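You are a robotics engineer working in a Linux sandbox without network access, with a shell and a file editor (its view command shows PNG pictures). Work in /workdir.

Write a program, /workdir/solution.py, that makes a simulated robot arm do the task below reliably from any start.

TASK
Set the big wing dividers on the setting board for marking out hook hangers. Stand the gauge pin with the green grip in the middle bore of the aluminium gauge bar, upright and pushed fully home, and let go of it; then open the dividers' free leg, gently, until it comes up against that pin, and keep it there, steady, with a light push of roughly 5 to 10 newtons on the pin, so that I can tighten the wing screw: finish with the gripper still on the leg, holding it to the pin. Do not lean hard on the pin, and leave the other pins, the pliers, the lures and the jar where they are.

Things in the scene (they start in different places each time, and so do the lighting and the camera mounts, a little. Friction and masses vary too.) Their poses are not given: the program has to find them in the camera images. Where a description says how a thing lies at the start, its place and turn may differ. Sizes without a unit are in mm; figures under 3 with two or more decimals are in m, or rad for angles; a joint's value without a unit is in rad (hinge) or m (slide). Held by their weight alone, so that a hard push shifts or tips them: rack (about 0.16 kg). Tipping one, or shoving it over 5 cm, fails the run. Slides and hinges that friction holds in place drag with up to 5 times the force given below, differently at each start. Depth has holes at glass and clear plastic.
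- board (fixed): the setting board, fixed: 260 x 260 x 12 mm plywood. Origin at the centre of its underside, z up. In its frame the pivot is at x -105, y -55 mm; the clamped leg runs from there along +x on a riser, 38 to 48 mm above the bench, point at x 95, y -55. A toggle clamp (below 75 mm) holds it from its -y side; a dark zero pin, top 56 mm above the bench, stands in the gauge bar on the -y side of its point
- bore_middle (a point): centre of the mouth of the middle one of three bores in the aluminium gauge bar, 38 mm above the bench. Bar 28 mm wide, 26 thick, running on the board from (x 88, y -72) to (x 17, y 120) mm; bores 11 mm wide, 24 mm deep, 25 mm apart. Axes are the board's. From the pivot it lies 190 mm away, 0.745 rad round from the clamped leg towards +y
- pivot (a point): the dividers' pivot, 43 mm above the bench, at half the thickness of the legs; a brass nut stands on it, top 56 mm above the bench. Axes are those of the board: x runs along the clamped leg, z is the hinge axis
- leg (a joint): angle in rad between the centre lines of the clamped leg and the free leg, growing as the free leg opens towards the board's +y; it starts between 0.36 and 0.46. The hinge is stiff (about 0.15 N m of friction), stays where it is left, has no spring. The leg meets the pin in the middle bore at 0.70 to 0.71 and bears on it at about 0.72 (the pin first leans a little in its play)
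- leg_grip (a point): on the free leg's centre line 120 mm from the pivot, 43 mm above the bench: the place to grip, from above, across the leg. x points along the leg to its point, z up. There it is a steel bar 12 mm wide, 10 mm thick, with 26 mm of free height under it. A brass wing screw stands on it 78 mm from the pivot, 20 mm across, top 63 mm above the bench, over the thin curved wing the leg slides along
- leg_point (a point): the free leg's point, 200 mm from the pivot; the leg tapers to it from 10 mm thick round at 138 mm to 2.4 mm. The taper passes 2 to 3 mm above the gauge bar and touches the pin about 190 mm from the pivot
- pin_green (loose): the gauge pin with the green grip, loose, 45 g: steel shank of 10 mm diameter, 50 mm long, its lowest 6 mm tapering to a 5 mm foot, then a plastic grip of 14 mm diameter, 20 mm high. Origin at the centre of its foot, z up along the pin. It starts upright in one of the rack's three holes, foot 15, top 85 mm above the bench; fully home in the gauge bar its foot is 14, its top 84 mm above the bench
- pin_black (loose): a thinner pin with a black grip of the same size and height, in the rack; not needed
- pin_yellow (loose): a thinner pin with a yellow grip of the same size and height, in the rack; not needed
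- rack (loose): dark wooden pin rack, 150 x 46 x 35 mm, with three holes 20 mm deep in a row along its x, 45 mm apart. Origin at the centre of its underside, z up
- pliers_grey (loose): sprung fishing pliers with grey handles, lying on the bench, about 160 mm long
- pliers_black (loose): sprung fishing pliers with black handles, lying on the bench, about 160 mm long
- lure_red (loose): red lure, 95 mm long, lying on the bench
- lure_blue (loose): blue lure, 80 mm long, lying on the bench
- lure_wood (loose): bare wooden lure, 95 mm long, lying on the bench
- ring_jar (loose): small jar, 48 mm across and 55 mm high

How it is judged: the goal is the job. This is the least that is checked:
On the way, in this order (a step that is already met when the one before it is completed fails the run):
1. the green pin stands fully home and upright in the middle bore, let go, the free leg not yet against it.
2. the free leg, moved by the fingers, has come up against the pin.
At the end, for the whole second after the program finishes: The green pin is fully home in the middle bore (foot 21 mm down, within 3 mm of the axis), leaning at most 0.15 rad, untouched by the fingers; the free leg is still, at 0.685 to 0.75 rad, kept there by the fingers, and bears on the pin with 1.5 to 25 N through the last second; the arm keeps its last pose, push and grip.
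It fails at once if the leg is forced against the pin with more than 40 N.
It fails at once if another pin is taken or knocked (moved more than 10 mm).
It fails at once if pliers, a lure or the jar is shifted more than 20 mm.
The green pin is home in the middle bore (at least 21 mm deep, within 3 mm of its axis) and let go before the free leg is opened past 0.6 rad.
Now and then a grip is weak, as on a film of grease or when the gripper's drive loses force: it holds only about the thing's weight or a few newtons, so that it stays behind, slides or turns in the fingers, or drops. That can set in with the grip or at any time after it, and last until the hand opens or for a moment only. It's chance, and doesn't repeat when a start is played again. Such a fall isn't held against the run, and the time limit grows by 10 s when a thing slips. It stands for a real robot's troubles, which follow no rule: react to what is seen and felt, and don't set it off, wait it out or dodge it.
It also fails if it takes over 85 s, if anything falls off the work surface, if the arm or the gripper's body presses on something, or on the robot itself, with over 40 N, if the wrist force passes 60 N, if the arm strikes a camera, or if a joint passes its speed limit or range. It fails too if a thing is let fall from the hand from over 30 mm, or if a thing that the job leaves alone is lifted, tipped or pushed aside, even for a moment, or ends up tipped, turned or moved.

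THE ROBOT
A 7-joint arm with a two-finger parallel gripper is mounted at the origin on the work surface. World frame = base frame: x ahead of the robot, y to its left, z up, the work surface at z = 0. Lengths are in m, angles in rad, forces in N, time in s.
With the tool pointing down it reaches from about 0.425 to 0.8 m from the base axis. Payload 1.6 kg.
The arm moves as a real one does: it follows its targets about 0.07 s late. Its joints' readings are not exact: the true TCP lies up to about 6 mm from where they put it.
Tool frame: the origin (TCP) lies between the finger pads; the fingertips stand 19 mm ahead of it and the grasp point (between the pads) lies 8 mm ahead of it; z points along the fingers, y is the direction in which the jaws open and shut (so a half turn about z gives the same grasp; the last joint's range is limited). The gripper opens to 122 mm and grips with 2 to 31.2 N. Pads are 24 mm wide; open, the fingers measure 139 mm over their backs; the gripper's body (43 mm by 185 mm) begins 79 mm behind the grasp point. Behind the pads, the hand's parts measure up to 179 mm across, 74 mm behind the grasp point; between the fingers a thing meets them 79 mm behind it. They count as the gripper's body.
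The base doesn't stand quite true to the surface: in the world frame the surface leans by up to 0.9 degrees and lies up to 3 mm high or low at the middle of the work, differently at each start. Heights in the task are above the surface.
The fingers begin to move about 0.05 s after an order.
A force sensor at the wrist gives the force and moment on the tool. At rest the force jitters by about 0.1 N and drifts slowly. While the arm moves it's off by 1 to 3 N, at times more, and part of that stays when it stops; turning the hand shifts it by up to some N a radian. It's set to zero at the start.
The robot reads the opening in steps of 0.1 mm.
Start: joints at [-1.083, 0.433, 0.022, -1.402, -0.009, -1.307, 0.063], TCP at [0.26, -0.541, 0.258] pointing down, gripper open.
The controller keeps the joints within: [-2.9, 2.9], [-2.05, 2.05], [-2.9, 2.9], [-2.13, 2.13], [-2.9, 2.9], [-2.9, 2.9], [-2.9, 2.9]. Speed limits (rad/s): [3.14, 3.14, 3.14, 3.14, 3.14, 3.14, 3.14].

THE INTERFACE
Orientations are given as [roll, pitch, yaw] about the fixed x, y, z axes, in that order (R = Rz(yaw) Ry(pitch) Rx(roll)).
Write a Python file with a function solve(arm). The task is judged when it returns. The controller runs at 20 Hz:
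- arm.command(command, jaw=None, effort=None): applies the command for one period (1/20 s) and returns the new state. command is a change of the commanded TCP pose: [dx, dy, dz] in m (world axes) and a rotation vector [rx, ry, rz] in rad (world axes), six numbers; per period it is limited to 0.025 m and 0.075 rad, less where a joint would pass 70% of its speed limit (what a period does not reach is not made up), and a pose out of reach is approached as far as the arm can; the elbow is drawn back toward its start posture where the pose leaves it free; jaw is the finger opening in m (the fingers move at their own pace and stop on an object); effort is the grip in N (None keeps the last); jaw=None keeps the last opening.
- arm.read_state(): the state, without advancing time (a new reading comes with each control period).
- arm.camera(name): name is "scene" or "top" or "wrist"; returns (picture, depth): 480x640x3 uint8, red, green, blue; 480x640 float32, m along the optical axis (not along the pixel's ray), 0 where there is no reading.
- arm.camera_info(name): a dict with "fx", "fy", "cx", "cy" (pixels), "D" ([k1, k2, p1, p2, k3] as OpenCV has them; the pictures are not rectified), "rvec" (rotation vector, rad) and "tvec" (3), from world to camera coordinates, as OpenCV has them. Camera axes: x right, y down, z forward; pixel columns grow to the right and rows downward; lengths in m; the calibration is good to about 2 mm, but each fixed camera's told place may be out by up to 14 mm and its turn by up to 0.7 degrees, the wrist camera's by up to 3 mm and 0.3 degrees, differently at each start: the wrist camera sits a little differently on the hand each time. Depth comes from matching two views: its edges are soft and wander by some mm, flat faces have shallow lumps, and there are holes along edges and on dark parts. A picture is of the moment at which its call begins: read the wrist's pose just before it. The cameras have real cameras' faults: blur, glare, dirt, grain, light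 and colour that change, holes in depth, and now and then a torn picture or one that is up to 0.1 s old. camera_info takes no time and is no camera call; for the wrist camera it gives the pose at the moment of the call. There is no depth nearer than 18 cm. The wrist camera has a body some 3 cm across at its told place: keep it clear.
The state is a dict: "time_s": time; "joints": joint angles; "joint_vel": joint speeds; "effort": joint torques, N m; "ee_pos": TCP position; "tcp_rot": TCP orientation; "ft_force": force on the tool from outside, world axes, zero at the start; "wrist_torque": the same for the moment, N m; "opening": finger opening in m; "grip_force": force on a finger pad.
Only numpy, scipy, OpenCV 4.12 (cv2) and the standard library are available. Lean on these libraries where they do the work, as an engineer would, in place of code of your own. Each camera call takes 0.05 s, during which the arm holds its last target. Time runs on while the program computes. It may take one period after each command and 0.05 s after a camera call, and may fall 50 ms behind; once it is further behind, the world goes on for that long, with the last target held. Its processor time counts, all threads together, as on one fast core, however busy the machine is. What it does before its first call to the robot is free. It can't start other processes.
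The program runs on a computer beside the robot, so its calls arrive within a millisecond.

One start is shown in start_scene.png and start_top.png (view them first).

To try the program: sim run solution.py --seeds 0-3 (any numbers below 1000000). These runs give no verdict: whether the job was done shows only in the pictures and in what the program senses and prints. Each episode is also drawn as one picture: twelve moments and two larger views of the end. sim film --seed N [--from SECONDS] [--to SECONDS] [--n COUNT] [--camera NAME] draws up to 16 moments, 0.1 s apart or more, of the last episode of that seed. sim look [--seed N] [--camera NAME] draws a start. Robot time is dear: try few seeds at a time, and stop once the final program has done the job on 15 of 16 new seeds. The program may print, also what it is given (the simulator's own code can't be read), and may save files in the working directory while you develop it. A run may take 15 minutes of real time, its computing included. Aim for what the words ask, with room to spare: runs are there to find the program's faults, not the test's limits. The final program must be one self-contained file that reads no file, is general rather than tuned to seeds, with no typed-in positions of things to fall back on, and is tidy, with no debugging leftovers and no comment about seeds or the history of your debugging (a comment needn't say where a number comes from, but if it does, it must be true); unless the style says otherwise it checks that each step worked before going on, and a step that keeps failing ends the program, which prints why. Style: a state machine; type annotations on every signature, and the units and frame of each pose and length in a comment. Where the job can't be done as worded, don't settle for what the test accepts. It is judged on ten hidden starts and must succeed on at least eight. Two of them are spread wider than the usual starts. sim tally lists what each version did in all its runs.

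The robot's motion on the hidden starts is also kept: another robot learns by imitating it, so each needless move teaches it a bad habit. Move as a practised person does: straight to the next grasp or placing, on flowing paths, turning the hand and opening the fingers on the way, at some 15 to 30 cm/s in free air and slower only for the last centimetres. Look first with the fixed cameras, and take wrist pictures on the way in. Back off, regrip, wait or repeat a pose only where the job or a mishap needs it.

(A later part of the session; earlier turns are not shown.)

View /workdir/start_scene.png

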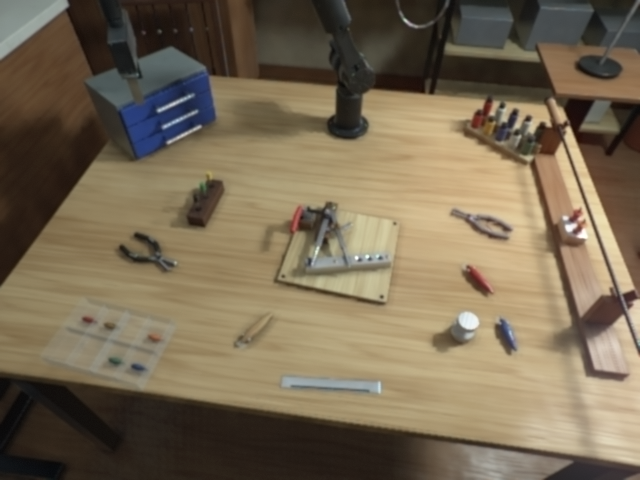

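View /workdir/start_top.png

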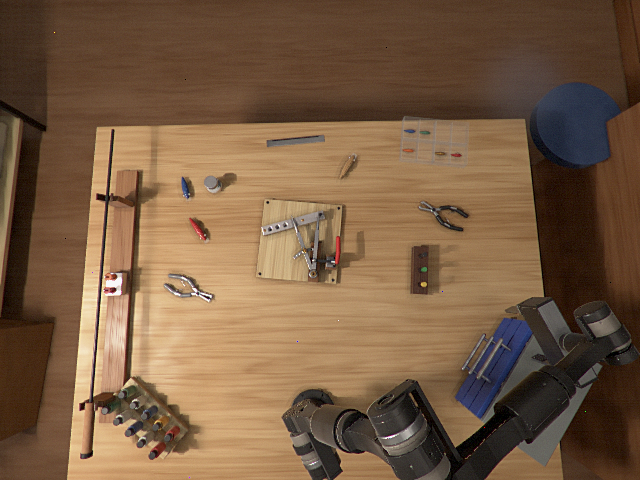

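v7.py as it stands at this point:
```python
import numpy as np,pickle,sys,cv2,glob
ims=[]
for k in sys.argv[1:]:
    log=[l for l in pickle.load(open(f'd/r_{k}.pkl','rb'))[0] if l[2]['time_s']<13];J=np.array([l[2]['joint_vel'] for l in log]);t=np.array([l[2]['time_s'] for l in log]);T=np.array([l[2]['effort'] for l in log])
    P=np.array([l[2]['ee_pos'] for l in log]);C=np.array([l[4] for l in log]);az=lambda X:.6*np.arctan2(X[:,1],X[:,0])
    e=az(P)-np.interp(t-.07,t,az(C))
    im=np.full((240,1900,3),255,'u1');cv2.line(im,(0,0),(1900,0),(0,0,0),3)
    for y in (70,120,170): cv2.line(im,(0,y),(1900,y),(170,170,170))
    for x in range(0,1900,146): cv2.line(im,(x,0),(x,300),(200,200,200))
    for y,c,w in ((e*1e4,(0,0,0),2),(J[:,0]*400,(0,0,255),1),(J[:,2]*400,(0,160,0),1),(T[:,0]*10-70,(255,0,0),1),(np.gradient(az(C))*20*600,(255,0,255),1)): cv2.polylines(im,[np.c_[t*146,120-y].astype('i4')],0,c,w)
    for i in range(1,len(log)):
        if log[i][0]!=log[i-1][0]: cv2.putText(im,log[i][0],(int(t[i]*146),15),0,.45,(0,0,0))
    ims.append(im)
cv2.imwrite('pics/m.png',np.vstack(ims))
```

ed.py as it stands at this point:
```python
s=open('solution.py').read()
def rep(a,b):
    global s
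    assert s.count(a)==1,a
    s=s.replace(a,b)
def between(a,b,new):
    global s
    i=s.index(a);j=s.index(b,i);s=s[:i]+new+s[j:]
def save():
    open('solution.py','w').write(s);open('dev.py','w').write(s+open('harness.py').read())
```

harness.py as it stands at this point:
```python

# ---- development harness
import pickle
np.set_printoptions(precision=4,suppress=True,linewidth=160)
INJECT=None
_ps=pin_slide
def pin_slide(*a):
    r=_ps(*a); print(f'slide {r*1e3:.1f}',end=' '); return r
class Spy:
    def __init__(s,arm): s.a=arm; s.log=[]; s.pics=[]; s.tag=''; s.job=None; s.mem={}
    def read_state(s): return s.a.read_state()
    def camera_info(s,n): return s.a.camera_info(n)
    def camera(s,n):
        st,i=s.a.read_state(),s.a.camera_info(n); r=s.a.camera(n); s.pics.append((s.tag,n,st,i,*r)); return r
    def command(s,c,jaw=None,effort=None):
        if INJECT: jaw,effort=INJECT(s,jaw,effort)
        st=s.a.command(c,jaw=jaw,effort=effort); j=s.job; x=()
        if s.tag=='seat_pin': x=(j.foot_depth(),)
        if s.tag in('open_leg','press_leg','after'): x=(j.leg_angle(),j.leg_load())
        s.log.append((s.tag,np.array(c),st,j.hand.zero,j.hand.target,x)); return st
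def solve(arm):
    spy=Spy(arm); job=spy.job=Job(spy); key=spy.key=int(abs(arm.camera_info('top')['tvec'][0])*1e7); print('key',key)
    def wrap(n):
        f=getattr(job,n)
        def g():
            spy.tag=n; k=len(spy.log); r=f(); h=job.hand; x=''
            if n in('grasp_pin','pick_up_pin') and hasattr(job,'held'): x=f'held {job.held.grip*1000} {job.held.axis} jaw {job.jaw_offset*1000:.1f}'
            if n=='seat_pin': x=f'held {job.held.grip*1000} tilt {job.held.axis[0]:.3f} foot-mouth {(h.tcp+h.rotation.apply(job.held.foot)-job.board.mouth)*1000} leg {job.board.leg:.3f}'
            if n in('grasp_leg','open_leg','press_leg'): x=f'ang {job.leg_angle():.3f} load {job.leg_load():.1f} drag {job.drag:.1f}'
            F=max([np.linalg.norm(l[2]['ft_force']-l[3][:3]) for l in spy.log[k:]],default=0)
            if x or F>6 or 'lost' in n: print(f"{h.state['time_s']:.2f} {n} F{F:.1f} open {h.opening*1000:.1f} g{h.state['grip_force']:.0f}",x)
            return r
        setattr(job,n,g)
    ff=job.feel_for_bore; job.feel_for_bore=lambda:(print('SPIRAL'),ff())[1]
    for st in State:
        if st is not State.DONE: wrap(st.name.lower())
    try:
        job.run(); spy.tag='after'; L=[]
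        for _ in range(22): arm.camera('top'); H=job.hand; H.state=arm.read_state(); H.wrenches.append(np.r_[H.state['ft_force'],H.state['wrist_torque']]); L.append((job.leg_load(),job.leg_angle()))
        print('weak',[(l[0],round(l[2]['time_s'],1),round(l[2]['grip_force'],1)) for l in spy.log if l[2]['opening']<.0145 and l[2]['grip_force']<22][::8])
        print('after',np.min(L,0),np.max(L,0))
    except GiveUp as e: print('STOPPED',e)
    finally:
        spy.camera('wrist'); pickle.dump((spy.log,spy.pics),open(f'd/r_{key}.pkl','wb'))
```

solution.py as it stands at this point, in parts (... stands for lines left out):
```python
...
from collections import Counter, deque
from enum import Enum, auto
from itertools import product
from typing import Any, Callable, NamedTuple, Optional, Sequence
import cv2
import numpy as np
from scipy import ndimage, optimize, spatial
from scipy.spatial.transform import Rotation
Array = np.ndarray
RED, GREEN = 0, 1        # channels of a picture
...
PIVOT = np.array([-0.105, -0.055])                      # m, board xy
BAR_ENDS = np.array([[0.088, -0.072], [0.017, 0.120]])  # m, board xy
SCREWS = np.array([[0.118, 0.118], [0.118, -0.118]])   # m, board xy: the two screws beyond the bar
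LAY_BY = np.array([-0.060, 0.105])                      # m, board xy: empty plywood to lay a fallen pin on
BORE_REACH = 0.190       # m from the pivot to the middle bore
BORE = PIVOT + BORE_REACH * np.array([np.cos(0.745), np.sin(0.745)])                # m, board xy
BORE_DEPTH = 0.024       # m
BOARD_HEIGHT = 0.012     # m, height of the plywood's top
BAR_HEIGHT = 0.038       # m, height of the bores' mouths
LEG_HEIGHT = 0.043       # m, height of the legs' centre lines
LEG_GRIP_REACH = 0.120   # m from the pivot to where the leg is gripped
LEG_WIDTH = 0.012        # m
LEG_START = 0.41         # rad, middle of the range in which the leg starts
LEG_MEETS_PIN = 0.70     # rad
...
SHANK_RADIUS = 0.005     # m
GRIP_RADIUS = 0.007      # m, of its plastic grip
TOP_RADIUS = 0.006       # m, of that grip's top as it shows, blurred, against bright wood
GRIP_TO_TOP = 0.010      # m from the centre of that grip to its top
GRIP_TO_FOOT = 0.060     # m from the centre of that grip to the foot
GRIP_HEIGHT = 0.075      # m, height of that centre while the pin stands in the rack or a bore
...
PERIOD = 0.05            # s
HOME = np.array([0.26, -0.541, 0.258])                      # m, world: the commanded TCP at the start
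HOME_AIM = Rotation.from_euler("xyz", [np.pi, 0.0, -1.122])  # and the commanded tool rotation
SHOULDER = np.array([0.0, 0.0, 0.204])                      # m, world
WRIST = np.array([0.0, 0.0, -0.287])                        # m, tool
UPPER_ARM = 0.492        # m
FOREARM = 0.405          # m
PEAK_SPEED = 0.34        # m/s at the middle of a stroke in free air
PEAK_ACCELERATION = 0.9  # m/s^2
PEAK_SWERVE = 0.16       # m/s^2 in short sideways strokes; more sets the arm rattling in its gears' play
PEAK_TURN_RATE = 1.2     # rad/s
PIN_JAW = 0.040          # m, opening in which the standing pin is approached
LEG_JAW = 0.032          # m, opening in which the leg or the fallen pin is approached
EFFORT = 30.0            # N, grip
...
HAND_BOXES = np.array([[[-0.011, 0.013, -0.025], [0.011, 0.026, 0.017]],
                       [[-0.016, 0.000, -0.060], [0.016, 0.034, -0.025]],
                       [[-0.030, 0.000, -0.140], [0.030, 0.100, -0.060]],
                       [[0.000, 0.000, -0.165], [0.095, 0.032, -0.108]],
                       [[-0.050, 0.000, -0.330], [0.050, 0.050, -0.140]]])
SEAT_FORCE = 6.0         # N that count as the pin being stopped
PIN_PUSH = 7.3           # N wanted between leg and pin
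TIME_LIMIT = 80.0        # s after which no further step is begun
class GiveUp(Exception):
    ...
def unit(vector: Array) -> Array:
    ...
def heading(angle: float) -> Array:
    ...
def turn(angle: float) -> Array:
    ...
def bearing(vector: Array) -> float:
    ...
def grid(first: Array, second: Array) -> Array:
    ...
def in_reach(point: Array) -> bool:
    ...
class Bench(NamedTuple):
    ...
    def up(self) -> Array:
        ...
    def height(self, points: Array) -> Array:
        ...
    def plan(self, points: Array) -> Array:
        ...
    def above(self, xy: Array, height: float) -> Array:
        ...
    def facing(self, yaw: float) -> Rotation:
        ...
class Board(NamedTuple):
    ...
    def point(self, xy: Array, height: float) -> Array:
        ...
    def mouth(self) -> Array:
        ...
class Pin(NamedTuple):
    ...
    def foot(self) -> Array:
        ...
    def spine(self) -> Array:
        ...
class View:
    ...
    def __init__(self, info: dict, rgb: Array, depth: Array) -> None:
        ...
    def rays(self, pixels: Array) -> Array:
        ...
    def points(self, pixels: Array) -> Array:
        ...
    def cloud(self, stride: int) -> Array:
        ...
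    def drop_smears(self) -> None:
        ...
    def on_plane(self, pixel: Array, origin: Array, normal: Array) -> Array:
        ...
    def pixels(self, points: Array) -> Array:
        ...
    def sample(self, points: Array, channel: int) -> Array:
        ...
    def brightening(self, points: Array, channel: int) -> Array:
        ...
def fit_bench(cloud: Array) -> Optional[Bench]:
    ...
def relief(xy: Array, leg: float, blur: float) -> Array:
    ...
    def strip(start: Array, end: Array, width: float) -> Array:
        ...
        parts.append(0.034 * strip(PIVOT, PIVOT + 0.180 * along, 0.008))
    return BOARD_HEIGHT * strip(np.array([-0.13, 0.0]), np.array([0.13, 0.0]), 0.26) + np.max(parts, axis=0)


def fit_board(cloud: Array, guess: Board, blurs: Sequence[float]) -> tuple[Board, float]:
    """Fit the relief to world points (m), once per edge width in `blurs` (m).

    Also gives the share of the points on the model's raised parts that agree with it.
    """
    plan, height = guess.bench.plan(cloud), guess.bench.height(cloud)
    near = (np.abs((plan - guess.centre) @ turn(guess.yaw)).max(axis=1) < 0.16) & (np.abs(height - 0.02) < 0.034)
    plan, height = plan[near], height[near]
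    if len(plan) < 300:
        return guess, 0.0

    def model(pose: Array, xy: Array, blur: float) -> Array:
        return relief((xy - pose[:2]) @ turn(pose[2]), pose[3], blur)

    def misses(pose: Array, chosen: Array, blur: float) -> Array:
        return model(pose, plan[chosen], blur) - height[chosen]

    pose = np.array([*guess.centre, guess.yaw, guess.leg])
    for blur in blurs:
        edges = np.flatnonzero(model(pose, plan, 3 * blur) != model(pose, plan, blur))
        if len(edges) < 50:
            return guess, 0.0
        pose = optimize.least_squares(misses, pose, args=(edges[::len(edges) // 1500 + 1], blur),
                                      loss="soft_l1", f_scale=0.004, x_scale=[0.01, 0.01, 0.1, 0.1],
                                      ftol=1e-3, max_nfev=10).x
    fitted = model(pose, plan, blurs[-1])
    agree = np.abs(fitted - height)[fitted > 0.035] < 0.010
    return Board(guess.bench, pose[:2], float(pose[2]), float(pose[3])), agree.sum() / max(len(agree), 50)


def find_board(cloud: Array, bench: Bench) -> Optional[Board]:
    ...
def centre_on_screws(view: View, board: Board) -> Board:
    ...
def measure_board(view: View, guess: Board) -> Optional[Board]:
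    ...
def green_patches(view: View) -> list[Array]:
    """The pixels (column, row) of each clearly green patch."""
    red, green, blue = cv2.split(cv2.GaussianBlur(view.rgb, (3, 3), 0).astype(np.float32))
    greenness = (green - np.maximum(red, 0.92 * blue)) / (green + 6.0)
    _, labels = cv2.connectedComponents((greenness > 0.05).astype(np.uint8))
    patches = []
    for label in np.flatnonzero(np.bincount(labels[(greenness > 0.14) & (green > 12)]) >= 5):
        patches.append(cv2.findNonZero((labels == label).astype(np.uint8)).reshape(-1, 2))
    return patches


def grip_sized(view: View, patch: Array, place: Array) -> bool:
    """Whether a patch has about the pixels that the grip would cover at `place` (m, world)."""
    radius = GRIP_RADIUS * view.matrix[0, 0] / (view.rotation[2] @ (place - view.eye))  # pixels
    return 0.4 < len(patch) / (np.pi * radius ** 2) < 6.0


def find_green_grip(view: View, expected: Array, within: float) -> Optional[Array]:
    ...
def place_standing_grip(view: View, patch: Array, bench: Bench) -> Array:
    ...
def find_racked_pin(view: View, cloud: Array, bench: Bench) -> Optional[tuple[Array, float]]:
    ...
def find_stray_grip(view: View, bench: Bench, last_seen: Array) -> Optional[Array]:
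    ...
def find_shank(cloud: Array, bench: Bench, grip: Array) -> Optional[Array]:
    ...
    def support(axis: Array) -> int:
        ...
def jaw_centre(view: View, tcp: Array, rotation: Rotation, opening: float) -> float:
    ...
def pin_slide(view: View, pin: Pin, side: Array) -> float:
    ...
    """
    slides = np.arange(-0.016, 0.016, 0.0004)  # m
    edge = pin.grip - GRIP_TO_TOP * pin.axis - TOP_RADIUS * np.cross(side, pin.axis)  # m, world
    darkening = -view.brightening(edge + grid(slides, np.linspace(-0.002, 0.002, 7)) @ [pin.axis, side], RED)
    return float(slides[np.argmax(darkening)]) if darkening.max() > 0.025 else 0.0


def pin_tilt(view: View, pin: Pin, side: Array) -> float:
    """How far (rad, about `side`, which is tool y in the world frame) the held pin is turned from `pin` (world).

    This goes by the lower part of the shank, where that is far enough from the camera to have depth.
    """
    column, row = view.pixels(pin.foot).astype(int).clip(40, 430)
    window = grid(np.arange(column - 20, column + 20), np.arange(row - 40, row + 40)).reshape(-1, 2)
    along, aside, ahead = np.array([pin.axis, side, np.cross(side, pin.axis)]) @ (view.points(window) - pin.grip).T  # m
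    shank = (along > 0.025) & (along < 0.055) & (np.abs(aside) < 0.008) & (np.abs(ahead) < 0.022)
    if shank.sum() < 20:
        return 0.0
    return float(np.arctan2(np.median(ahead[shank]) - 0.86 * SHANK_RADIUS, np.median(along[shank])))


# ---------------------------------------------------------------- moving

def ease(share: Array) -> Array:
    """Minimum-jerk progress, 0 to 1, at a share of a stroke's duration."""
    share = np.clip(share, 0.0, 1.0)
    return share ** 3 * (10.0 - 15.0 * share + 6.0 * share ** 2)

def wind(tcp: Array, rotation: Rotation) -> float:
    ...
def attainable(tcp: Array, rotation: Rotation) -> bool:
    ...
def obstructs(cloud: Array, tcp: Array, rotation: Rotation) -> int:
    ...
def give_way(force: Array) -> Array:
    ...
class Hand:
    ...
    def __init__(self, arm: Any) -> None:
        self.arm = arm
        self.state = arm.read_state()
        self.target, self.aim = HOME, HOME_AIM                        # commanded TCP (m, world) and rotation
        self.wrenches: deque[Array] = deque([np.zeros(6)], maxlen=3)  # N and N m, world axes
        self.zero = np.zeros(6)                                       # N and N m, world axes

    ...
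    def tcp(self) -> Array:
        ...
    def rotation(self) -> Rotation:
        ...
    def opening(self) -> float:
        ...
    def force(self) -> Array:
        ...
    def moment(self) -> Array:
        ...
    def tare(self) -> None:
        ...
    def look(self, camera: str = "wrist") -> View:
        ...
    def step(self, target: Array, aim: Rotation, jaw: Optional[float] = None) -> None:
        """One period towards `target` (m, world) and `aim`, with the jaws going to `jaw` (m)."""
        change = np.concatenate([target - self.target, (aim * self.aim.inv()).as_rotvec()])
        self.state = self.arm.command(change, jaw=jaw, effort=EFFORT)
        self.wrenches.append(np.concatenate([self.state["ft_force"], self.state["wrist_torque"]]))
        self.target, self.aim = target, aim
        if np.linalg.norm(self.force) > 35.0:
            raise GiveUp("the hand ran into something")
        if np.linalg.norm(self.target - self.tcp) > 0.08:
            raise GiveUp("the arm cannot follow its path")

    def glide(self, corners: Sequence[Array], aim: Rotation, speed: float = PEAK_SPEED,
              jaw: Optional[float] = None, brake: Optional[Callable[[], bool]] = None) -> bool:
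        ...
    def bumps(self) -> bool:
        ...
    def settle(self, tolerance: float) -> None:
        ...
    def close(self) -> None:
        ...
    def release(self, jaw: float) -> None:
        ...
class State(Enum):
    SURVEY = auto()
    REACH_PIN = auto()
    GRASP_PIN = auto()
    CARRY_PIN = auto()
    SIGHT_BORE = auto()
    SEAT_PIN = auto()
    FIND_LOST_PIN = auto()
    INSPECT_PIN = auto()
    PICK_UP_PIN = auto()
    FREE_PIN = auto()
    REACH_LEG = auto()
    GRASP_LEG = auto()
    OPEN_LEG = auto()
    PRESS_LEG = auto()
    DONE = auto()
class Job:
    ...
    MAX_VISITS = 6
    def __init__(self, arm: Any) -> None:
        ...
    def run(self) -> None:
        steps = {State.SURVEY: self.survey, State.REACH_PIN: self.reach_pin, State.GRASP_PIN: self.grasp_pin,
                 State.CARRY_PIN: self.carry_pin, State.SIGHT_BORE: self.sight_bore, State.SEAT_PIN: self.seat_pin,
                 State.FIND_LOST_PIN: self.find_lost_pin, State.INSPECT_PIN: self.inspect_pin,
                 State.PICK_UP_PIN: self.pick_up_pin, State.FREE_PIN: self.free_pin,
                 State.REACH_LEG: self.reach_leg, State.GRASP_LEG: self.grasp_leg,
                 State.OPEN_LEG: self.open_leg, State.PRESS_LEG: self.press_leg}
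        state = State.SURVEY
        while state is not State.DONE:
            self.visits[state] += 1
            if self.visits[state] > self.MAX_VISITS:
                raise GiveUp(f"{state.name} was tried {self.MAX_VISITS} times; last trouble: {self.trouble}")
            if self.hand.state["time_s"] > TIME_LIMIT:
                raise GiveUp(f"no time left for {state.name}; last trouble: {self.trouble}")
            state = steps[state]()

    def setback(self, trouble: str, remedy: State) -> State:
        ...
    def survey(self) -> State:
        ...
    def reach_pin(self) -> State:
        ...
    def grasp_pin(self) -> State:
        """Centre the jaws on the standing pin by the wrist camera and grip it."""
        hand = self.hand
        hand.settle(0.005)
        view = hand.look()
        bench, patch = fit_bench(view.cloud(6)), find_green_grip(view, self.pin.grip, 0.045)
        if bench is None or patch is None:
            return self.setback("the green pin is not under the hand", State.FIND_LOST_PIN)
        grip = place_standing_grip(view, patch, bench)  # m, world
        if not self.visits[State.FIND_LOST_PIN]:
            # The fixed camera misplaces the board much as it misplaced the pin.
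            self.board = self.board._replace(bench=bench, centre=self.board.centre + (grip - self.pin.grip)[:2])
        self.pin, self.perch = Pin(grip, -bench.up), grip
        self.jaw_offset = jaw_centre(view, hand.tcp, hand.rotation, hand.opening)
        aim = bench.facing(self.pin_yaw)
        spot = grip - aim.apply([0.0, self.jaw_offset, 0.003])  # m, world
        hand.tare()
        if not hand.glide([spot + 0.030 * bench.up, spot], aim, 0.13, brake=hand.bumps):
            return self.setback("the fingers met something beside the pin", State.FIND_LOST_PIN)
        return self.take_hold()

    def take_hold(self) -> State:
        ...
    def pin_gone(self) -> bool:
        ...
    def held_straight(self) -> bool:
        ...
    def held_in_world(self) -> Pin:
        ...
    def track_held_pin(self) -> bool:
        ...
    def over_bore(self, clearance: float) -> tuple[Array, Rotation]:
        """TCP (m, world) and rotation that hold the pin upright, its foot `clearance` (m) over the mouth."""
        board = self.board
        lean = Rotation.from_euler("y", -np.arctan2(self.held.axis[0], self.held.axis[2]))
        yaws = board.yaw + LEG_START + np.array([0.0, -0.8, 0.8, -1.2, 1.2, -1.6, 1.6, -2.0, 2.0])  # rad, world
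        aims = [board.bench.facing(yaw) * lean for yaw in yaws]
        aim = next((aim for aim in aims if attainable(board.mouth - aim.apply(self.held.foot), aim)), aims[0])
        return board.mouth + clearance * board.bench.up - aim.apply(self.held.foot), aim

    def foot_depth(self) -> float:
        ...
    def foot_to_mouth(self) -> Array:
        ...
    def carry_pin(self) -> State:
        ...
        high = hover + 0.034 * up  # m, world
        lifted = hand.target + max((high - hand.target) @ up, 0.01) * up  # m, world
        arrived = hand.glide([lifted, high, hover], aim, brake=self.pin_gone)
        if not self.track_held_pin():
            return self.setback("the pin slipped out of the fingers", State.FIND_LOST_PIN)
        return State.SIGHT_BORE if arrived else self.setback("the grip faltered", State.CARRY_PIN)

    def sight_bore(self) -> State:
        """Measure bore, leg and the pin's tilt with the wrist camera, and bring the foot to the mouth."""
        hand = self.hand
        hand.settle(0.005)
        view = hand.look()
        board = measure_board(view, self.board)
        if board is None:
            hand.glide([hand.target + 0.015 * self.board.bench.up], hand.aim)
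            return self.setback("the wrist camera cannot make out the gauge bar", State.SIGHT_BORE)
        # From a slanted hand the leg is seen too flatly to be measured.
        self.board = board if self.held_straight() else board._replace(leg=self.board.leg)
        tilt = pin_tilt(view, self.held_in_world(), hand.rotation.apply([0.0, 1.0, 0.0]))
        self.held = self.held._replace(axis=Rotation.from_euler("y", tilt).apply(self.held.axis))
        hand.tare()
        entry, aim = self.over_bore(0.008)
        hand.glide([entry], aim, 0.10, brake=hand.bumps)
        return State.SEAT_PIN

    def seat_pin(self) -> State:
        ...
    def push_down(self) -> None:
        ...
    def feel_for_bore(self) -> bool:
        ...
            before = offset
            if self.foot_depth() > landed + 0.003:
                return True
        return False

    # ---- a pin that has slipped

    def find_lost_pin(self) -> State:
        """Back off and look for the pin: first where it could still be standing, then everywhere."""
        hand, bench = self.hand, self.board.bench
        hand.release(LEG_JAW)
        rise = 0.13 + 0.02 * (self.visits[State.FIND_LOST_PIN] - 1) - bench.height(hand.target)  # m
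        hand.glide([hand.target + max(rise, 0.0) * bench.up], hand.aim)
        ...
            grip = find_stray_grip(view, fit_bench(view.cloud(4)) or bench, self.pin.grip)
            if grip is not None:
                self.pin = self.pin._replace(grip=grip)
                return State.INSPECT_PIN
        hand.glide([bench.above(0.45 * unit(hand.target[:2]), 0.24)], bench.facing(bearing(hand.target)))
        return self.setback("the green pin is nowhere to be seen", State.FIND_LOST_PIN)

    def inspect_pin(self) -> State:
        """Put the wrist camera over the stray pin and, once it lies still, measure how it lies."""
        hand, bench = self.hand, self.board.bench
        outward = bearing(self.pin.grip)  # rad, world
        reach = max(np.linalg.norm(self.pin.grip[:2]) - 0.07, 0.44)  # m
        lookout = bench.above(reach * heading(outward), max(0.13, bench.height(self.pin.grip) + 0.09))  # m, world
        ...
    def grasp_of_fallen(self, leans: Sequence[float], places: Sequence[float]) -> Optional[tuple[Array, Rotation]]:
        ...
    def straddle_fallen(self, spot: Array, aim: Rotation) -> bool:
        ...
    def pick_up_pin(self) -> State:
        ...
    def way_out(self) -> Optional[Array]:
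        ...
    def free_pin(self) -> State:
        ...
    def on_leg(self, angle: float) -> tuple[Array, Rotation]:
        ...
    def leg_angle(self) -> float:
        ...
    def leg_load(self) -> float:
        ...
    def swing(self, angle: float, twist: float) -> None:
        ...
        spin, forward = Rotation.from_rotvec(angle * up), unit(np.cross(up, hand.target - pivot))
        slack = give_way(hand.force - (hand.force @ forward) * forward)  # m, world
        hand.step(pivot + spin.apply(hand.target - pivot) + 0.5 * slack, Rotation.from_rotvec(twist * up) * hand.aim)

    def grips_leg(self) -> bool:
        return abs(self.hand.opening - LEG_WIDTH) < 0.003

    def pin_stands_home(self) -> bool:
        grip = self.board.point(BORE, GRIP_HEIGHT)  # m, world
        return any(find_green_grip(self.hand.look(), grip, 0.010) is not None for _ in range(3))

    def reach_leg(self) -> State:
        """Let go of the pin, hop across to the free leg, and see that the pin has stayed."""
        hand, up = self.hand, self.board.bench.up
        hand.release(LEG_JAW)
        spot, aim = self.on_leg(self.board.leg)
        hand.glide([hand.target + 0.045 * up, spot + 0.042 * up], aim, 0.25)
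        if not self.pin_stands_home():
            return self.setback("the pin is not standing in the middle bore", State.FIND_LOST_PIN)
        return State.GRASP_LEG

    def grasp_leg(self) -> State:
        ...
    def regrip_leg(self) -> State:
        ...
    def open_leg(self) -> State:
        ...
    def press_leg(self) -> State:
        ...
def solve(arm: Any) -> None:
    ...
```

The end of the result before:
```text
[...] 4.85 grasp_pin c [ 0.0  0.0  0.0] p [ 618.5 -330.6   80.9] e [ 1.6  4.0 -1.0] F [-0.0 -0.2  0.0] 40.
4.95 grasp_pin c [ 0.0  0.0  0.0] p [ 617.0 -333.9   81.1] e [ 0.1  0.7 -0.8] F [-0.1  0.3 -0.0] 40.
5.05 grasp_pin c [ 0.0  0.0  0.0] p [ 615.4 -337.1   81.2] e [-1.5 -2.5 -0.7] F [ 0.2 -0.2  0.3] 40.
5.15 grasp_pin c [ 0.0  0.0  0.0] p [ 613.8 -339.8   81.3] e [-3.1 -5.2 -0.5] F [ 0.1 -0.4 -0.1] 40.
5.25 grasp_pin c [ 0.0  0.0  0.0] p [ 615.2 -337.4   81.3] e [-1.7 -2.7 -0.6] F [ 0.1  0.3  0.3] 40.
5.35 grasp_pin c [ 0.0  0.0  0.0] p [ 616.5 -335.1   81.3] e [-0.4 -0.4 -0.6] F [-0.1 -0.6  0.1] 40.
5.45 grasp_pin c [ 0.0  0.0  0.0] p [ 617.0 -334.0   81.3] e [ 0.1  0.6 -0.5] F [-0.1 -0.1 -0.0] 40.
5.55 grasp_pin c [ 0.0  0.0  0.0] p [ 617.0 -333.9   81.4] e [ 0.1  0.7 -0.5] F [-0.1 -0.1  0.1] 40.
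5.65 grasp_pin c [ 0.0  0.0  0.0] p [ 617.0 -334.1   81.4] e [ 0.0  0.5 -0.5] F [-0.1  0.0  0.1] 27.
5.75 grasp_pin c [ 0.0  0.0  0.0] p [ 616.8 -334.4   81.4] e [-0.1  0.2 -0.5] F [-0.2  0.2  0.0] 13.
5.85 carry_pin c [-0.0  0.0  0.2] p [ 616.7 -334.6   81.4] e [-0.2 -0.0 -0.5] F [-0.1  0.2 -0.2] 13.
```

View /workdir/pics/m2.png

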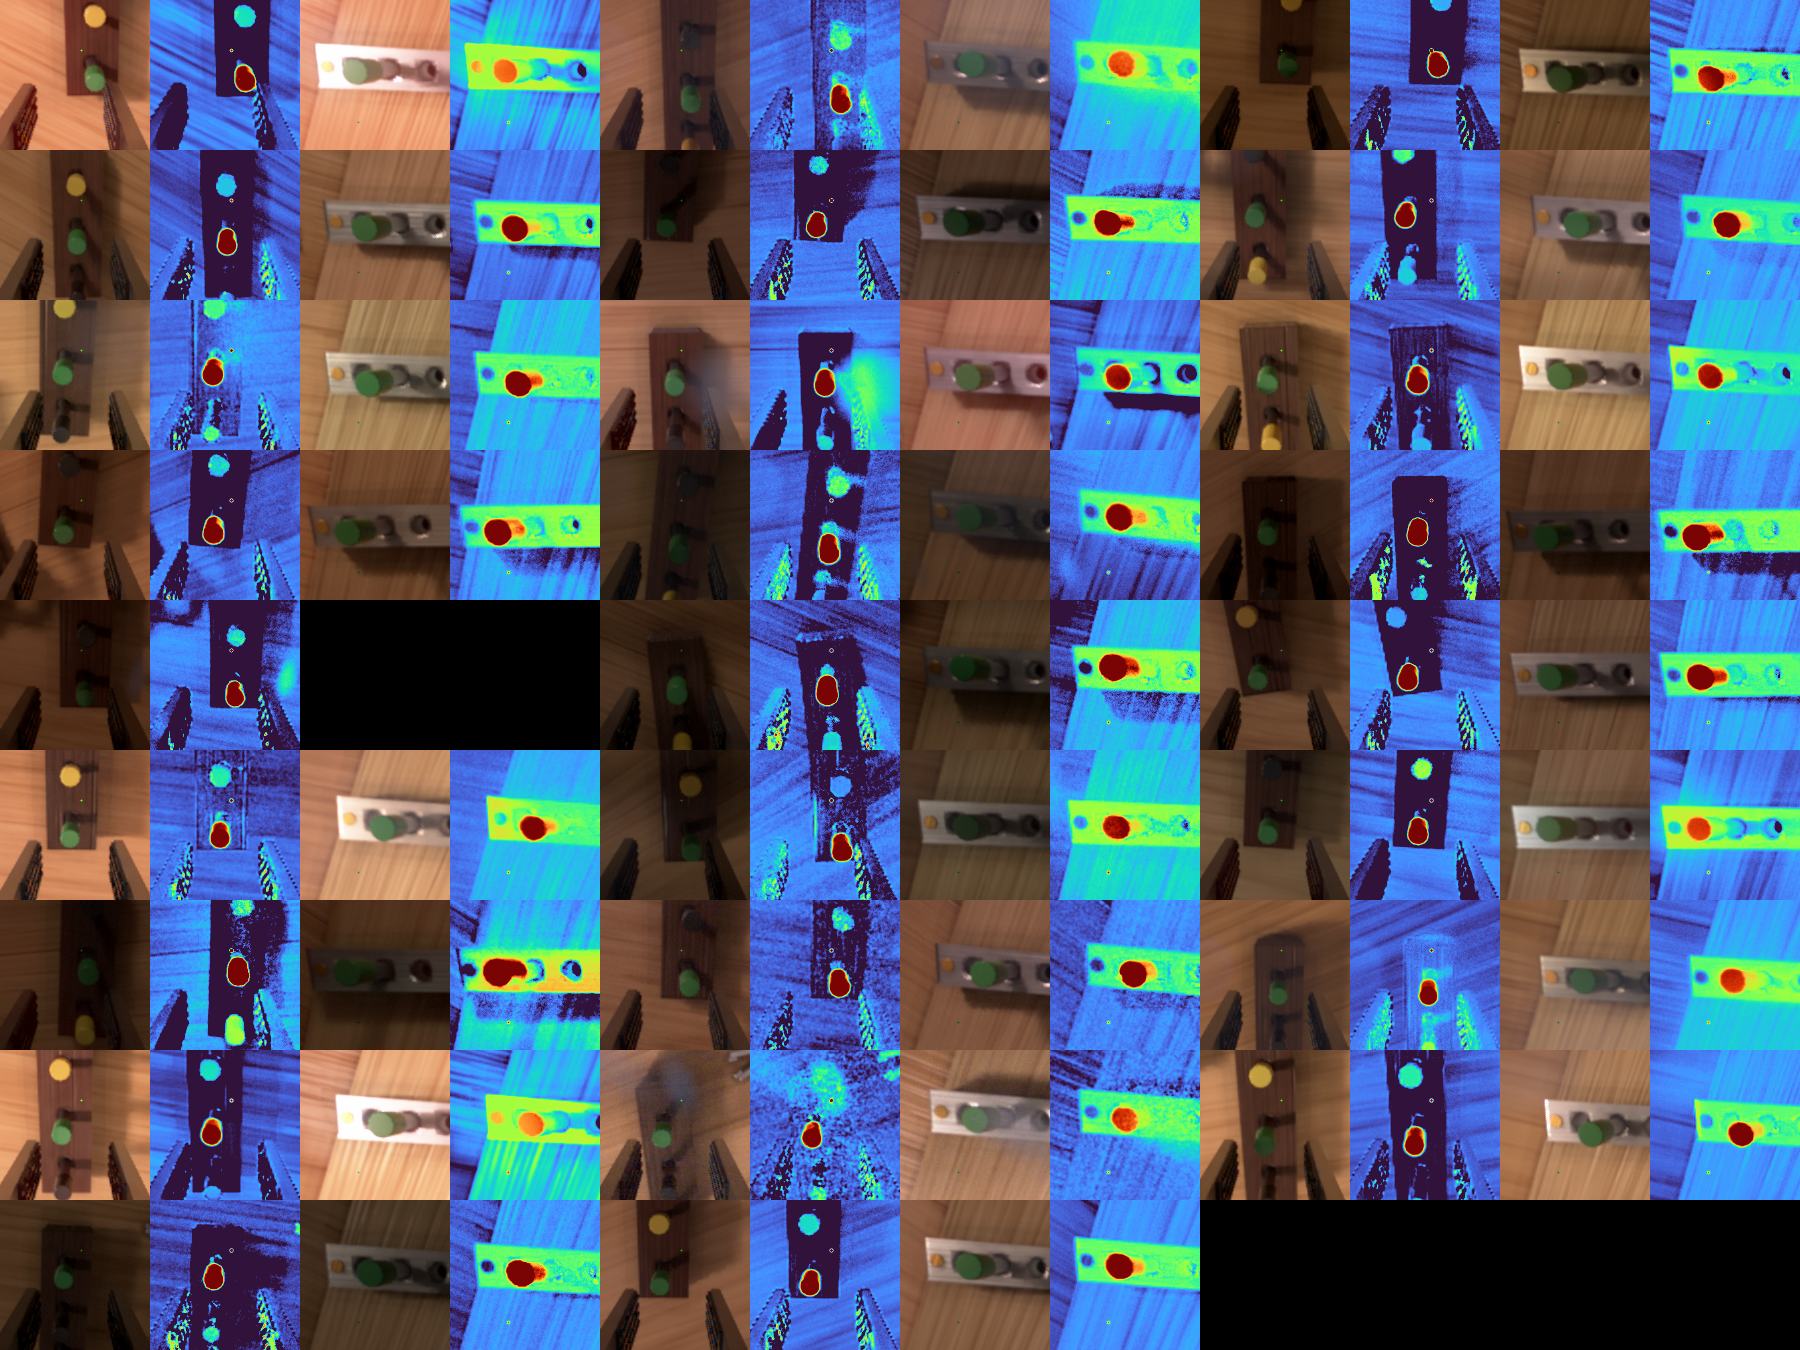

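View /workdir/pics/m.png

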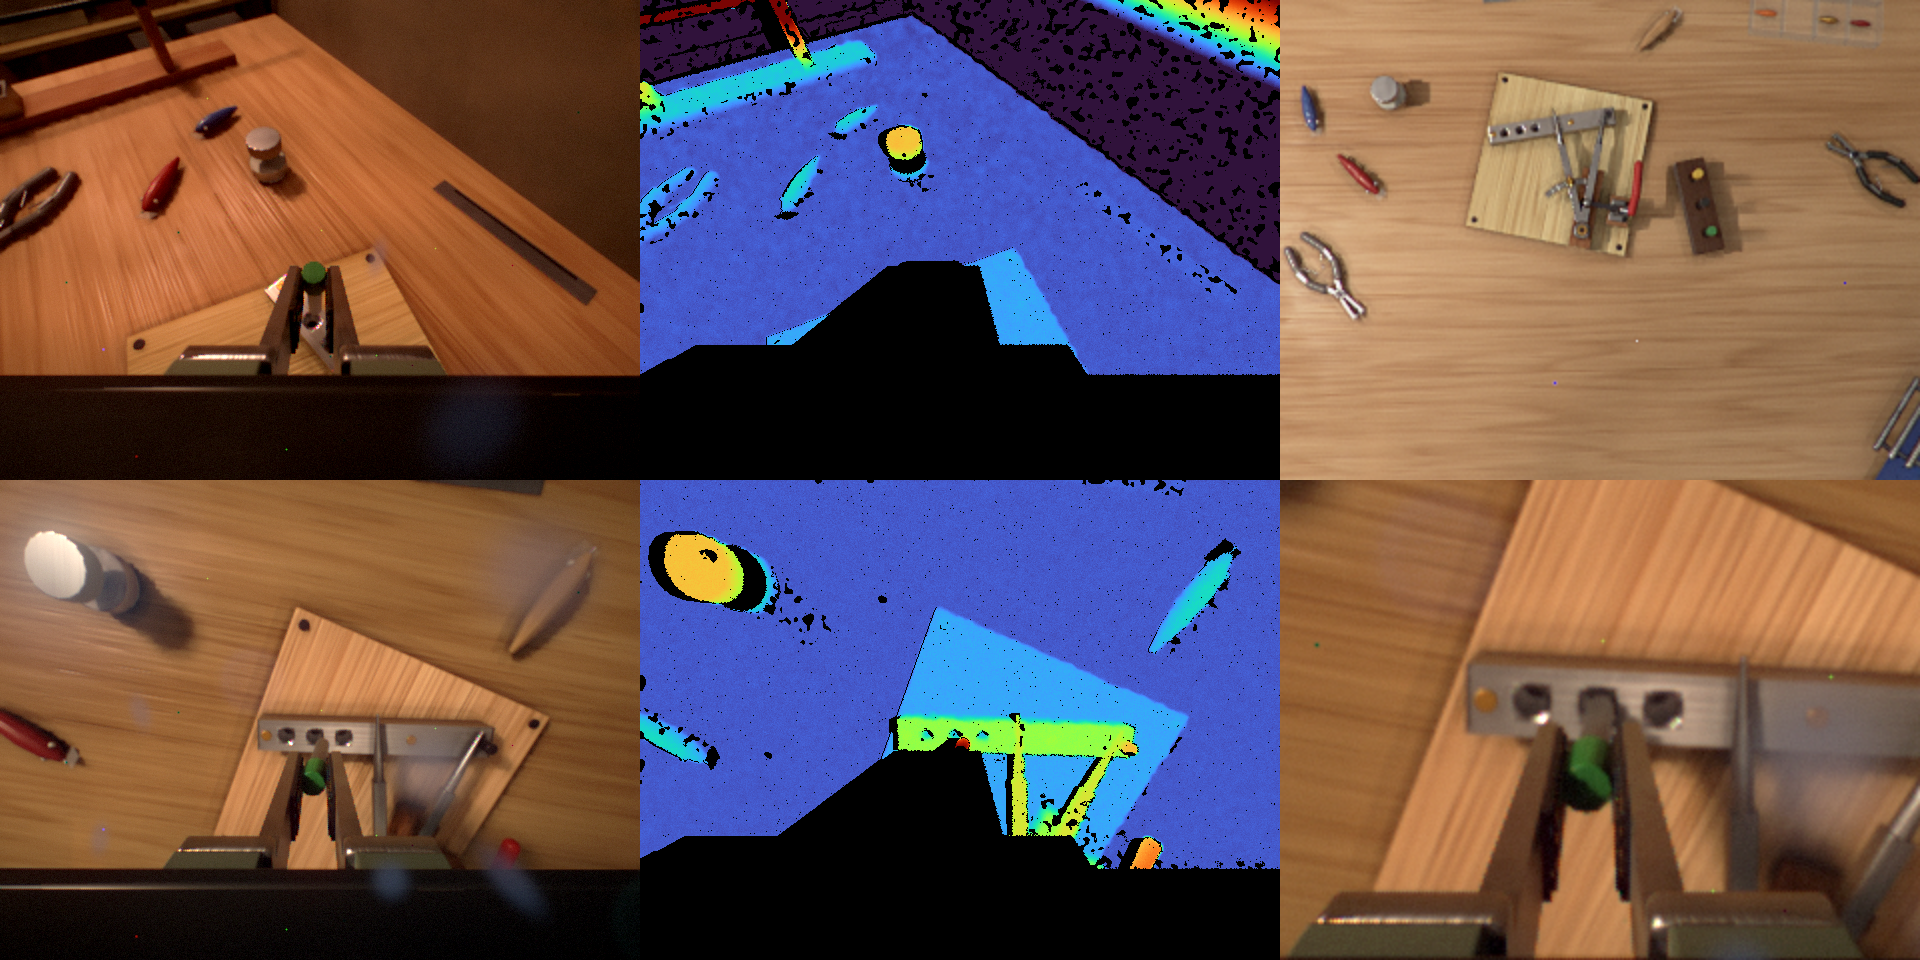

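```bash
cd /workdir; python3 - <<'E'
from ed import *
between("    red, green, blue = cv2.split","def grip_sized",'''    smooth = cv2.GaussianBlur(view.rgb, (3, 3), 0)
    red, green, blue = cv2.split(np.log(smooth.astype(np.float32) + 6.0))
    # Wood fills most of every picture; by what it is redder than in white light, the light is warm.
    warmth = np.clip(np.median((red - green)[:340:4, ::4]) - 0.22, 0.0, 0.3)
    exposed = (smooth[..., RED] < 225) & (smooth[..., GREEN] > 10)
    greenness = np.minimum(green - red + warmth, green - blue + 0.05) * exposed
    _, labels = cv2.connectedComponents((greenness > 0.13).astype(np.uint8))
    patches = []
    for label in np.flatnonzero(np.bincount(labels[greenness > 0.19]) >= 6):
        pixels = cv2.findNonZero((labels == label).astype(np.uint8)).reshape(-1, 2)
        values = greenness[pixels[:, 1], pixels[:, 0]]
        patches.append(pixels[values > 0.33 * np.sort(values)[-6]])
    return patches


''')
between("    def pin_stands_home","    def reach_leg",'''    def pin_has_left_bore(self) -> bool:
        """Whether the pin is missing from the middle bore and to be seen somewhere else."""
        grip, view = self.board.point(BORE, GRIP_HEIGHT), self.hand.look()  # m, world
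        if find_green_grip(view, grip, 0.012) is not None:
            return False
        for camera in ("wrist", "scene"):
            view = self.hand.look(camera)
            stray = find_stray_grip(view, fit_bench(view.cloud(4)) or self.board.bench, grip)
            if stray is not None:
                return bool(np.linalg.norm(stray - grip) > 0.04)
        return False  # glare can hide it; it was felt to go home, and the leg has yet to meet it

''')
rep("if not self.pin_stands_home():","if self.pin_has_left_bore():")
rep("grip, view = self.board.point(BORE, GRIP_HEIGHT), self.hand.look()  # m, world\n        if find_green_grip(view, grip","grip = self.board.point(BORE, GRIP_HEIGHT)  # m, world\n        if find_green_grip(self.hand.look(), grip")
rep('''    agree = np.abs(fitted - height)[fitted > 0.035] < 0.010
''','''    agree = np.abs(fitted - height)[fitted > 0.035] < 0.010
    if len(agree) < 50:
        agree = np.abs(fitted - height)[fitted > 0.011] < 0.004
''')
rep("on the model's raised parts that agree with it.","on the model's raised parts that agree with it,\n    or of those on the plywood if the hand hides the rest.")
between("def pin_tilt","# ---------------------------------------------------------------- moving",'''def held_axis(view: View, pin: Pin, side: Array) -> Array:
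    """The held pin's unit axis (world), given its expected pose `pin` and tool y as `side` (both world).

    This goes by the lower part of the shank, where that is far enough from the camera to have depth.
    """
    column, row = view.pixels(pin.foot).astype(int).clip(40, 430)
    window = grid(np.arange(column - 25, column + 25), np.arange(row - 40, row + 40)).reshape(-1, 2)
    axes = np.array([pin.axis, side, np.cross(side, pin.axis)])
    local = (view.points(window) - pin.grip) @ axes.T  # m from the grip: along, aside, towards the camera
    shank = local[(np.abs(local - [0.040, 0.0, 0.0]) < [0.015, 0.014, 0.022]).all(axis=1)]
    if len(shank) < 20:
        return pin.axis
    along, aside, ahead = np.median(shank, axis=0)  # m
    aside *= abs(aside) > 0.002  # the pads keep the pin square unless it is wedged well askew
    return unit(np.array([along, aside, ahead - 0.86 * SHANK_RADIUS]) @ axes)


''')
between("        tilt = pin_tilt(","        hand.tare()",'''        axis = held_axis(view, self.held_in_world(), hand.rotation.apply([0.0, 1.0, 0.0]))
        self.held = self.held._replace(axis=hand.rotation.inv().apply(axis))
''')
rep('''Rotation.from_euler("y", -np.arctan2(self.held.axis[0], self.held.axis[2]))''','''Rotation.align_vectors([0.0, 0.0, 1.0], self.held.axis)[0]''')
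between("    def step(","        self.state = self.arm.command",'''    def step(self, target: Array, aim: Rotation, jaw: Optional[float] = None, damped: bool = False) -> None:
        """One period towards `target` (m, world) and `aim`, with the jaws going to `jaw` (m).

        The arm rattles sideways in the play of its gears. If `damped`, the command goes part of
        the way with each swing, which softens the rebound.
        """
        sideways = np.append(heading(bearing(self.tcp) + np.pi / 2), 0.0)
        swing = np.clip((self.tcp - self.due) @ sideways, -0.01, 0.01)  # m
        cushion = DAMPING * swing * sideways if damped else 0.7 * self.cushion  # m, world
        change = np.concatenate([target - self.target + cushion - self.cushion, (aim * self.aim.inv()).as_rotvec()])
        self.due, self.cushion = self.target, cushion
''')
rep("        self.wrenches: deque",'''        self.due = HOME                                               # m, world: where the lagging TCP should be
        self.cushion = np.zeros(3)                                    # m, world: damping added to the target
        self.wrenches: deque''')
rep("PIN_JAW = ","DAMPING = 0.4            # share of a sideways swing that the command follows\nPIN_JAW = ")
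h=open('harness.py').read()
h=h.replace("pickle.dump((spy.log,spy.pics)","pickle.dump((spy.log,spy.pics[:24])").replace("tilt {job.held.axis[0]:.3f}","tilt {job.held.axis[:2]}")
open('harness.py','w').write(h)
save()
E
cat > v14.py <<'E'
from solution import *
import pickle,glob,time
np.set_printoptions(precision=1,suppress=True,linewidth=200,floatmode='fixed',sign=' ')
for f in sorted(glob.glob('d/r_*')):
    pics=pickle.load(open(f,'rb'))[1];v=View(*pics[0][3:]);P=v.cloud(2);b=fit_bench(P);r=find_racked_pin(v,P,b);G=find_board(P,b)
    q=pics[1];v=View(*q[3:]);t=time.process_time();pa=find_green_grip(v,r[0],.045);print(f[4:-4].rjust(6),len(pa),len(green_patches(v)),'%.3f'%(time.process_time()-t),end=' ')
    for p in [p for p in pics if p[0]=='sight_bore'][:1]:
        v=View(*p[3:]);m=measure_board(v,G);s=p[2];R=Rotation.from_euler('xyz',s['tcp_rot']);j=jaw_centre(v,s['ee_pos'],R,s['opening'])
        L=R.inv().apply(v.cloud(1)-s['ee_pos'])*1e3;L=L[(abs(L[:,0])<20)&(abs(L[:,1])<14)&(L[:,2]<58)]
        print('board',m is not None,'aside',len(L) and round(np.median(L[:,1])-j*1e3,1),end=' ')
        for p in [p for p in pics if p[0]=='reach_leg'][:1]:
            pa=find_green_grip(View(*p[3:]),m.point(BORE,.075),.012);print('home',pa is not None and len(pa),end=' ')
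    for p in [p for p in pics if p[0] in('inspect_pin','find_lost_pin')][1:7]:
        v=View(*p[3:]);g=find_stray_grip(v,fit_bench(v.cloud(4)),p[2]['ee_pos']);print(p[1][0],g is not None and (g*1e3).astype(int),end=' ')
    print()
E
OMP_NUM_THREADS=1 python3 v14.py; sim run dev.py --seeds 20,23,24; python3 v7.py 568327 448322 107061
```

View /workdir/pics/m.png

```text
107061 409 2 0.018 board True aside -1.0 home 500 w False s False w [ 653  214   82] w [ 652  214   83] w [ 653  214   82] s False 
110600 441 3 0.017 board True aside -1.5 home 599 
114779 377 2 0.017 board True aside 0 home 699 w False s False t [ 479  120   19] w [ 491  111   24] w [ 491  111   24] 
126860 369 2 0.016 board True aside 0 home 572 w [ 575    2    8] w [ 574    2    8] w [ 574    2    8] 
136053 352 3 0.017 board True aside 0.7 home 697 
137976 369 2 0.017 board True aside -0.0 home 579 
139292 417 3 0.018 board True aside 0 home 653 w [ 602 -208   15] w [ 569 -221    5] w [ 570 -219    5] w [ 569 -220    5] w [ 569 -220    5] 
194871 427 4 0.019 board True aside 0.7 home 534 
205729 450 3 0.018 board True aside -0.9 home 524 
235563 406 3 0.018 board True aside -1.8 home 712 
237508 468 3 0.018 board True aside 4.7 home 751 w [ 543 -324   79] w [ 543 -323   79] w [ 543 -323   79] 
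247388 433 3 0.018 board True aside -1.1 home 711 
252967 333 3 0.015 board True aside 0 w False s False t False w [ 520  167   19] w [ 520  167   20] w [ 520  166   20] 
307040 500 4 0.017 board True aside 0 home 716 w [ 577   30   22] w [ 577   30   22] w [ 506  220   20] w [ 506  220   23] w [ 506  218   20] w [ 507  218   20] 
310281 400 3 0.017 board True aside -0.4 home 725 
320143 392 5 0.019 board True aside -0.8 home 639 
326925 429 4 0.017 board True aside 0 home 568 w [468 -64   6] w [468 -65   6] w [468 -65   6] w [ 559  195   20] w [ 559  196   20] w [ 556  194   21] 
332704 407 3 0.016 board True aside 0.4 home 513 
 35848 471 5 0.017 board True aside -0.6 home 873 
421176 432 4 0.017 board True aside 0 home 618 w [461 -54   6] w [460 -53   6] 
444500 362 4 0.018 board True aside -0.9 home 595 
448322 390 2 0.013 board True aside -0.1 home 511 w False s [ 570  256   67] t False w [ 575  254   79] w [ 575  254   79] s [ 568  257   65] 
518380 378 34 0.041 board True aside -0.5 home 534 
526624 440 3 0.014 board True aside -6.1 home 511 w [587 -49  18] w [588 -50  18] w [588 -50  18] w [ 563   70   19] w [ 563   71   21] w [ 557   67   19] 
568327 373 5 0.015 board True aside 0 home 717 w [611 -11  20] w [612  -9  19] w [612  -9  19] w False w False s False 
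633540 372 3 0.015 board True aside -1.0 home 666 
seed 20: ran (19.1 s)
  peaks (forces smoothed over 0.04 s; joint_speed as a share of its limit): {'wrist_N': 11.79, 'joint_speed': 0.15}
  printed:
    key 568327
    5.80 grasp_pin F2.3 open 13.1 g30 held [0.1628 0.8    2.5118] [-0.0003  0.      1.    ] jaw 0.8
    slide 0.4 slide -0.0 10.75 seat_pin F8.0 open 13.1 g30 held [0.3067 0.8    2.6718] tilt [ 0.0133 -0.    ] foot-mouth [  0.2138   0.4343 -24.3981] leg 0.394
    12.10 reach_leg F8.3 open 32.0 g0 
    13.20 grasp_leg F2.8 open 11.9 g30 ang 0.404 load 0.5 drag 0.0
    14.95 open_leg F10.9 open 11.9 g30 ang 0.722 load 4.4 drag 1.4
    the leg is held against the pin with about 7.5 N
    16.65 press_leg F11.8 open 12.0 g30 ang 0.726 load 8.3 drag 1.4
    weak []
    after [8.2025 0.7259] [8.3858 0.7263]
seed 23: ran (18.9 s, 0.05 s of it while the program computed)
  peaks (forces smoothed over 0.04 s; joint_speed as a share of its limit): {'wrist_N': 13.97, 'joint_speed': 0.19}
  printed:
    key 448322
    5.35 grasp_pin F2.4 open 13.2 g30 held [1.2317 1.     2.3301] [0.0003 0.     1.    ] jaw 1.0
    slide 0.4 slide -0.0 10.70 seat_pin F6.5 open 13.2 g30 held [1.3758 1.     2.4901] tilt [0.001 0.   ] foot-mouth [  0.0292  -0.0247 -24.3588] leg 0.417
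    12.05 reach_leg F7.5 open 32.0 g0 
    13.15 grasp_leg F2.1 open 11.9 g30 ang 0.422 load 0.3 drag 0.0
    14.85 open_leg F9.7 open 11.9 g30 ang 0.718 load 3.5 drag 0.9
    the leg is held against the pin with about 7.0 N
    16.45 press_leg F13.8 open 11.9 g30 ang 0.723 load 7.5 drag 0.9
    weak []
    after [7.3783 0.7224] [7.5894 0.7228]
seed 24: ran (17.75 s)
  peaks (forces smoothed over 0.04 s; joint_speed as a share of its limit): {'wrist_N': 12.18, 'joint_speed': 0.22}
  printed:
    key 107061
    4.15 grasp_pin F1.9 open 13.2 g30 held [-0.143  -1.8     2.8123] [-0.0006 -0.      1.    ] jaw -1.8
    slide 0.4 slide -0.0 8.90 seat_pin F7.1 open 13.2 g30 held [ 0.0009 -1.8     2.9723] tilt [-0.018 -0.   ] foot-mouth [  1.0547   0.0054 -23.9732] leg 0.407
    10.25 reach_leg F8.2 open 32.0 g0 
    11.35 grasp_leg F1.9 open 11.9 g30 ang 0.409 load 0.3 drag 0.0
    13.05 open_leg F11.2 open 11.9 g30 ang 0.717 load 3.6 drag 1.0
    the leg is held against the pin with about 7.0 N
    15.30 press_leg F12.6 open 12.0 g30 ang 0.722 load 7.5 drag 1.0
    weak []
    after [7.4252 0.7219] [7.586  0.7224]
seed 20 drawn, picture: /workdir/pics/film_47_20.png
seed 23 drawn, picture: /workdir/pics/film_47_23.png
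seed 24 drawn, picture: /workdir/pics/film_47_24.png
3 run
```

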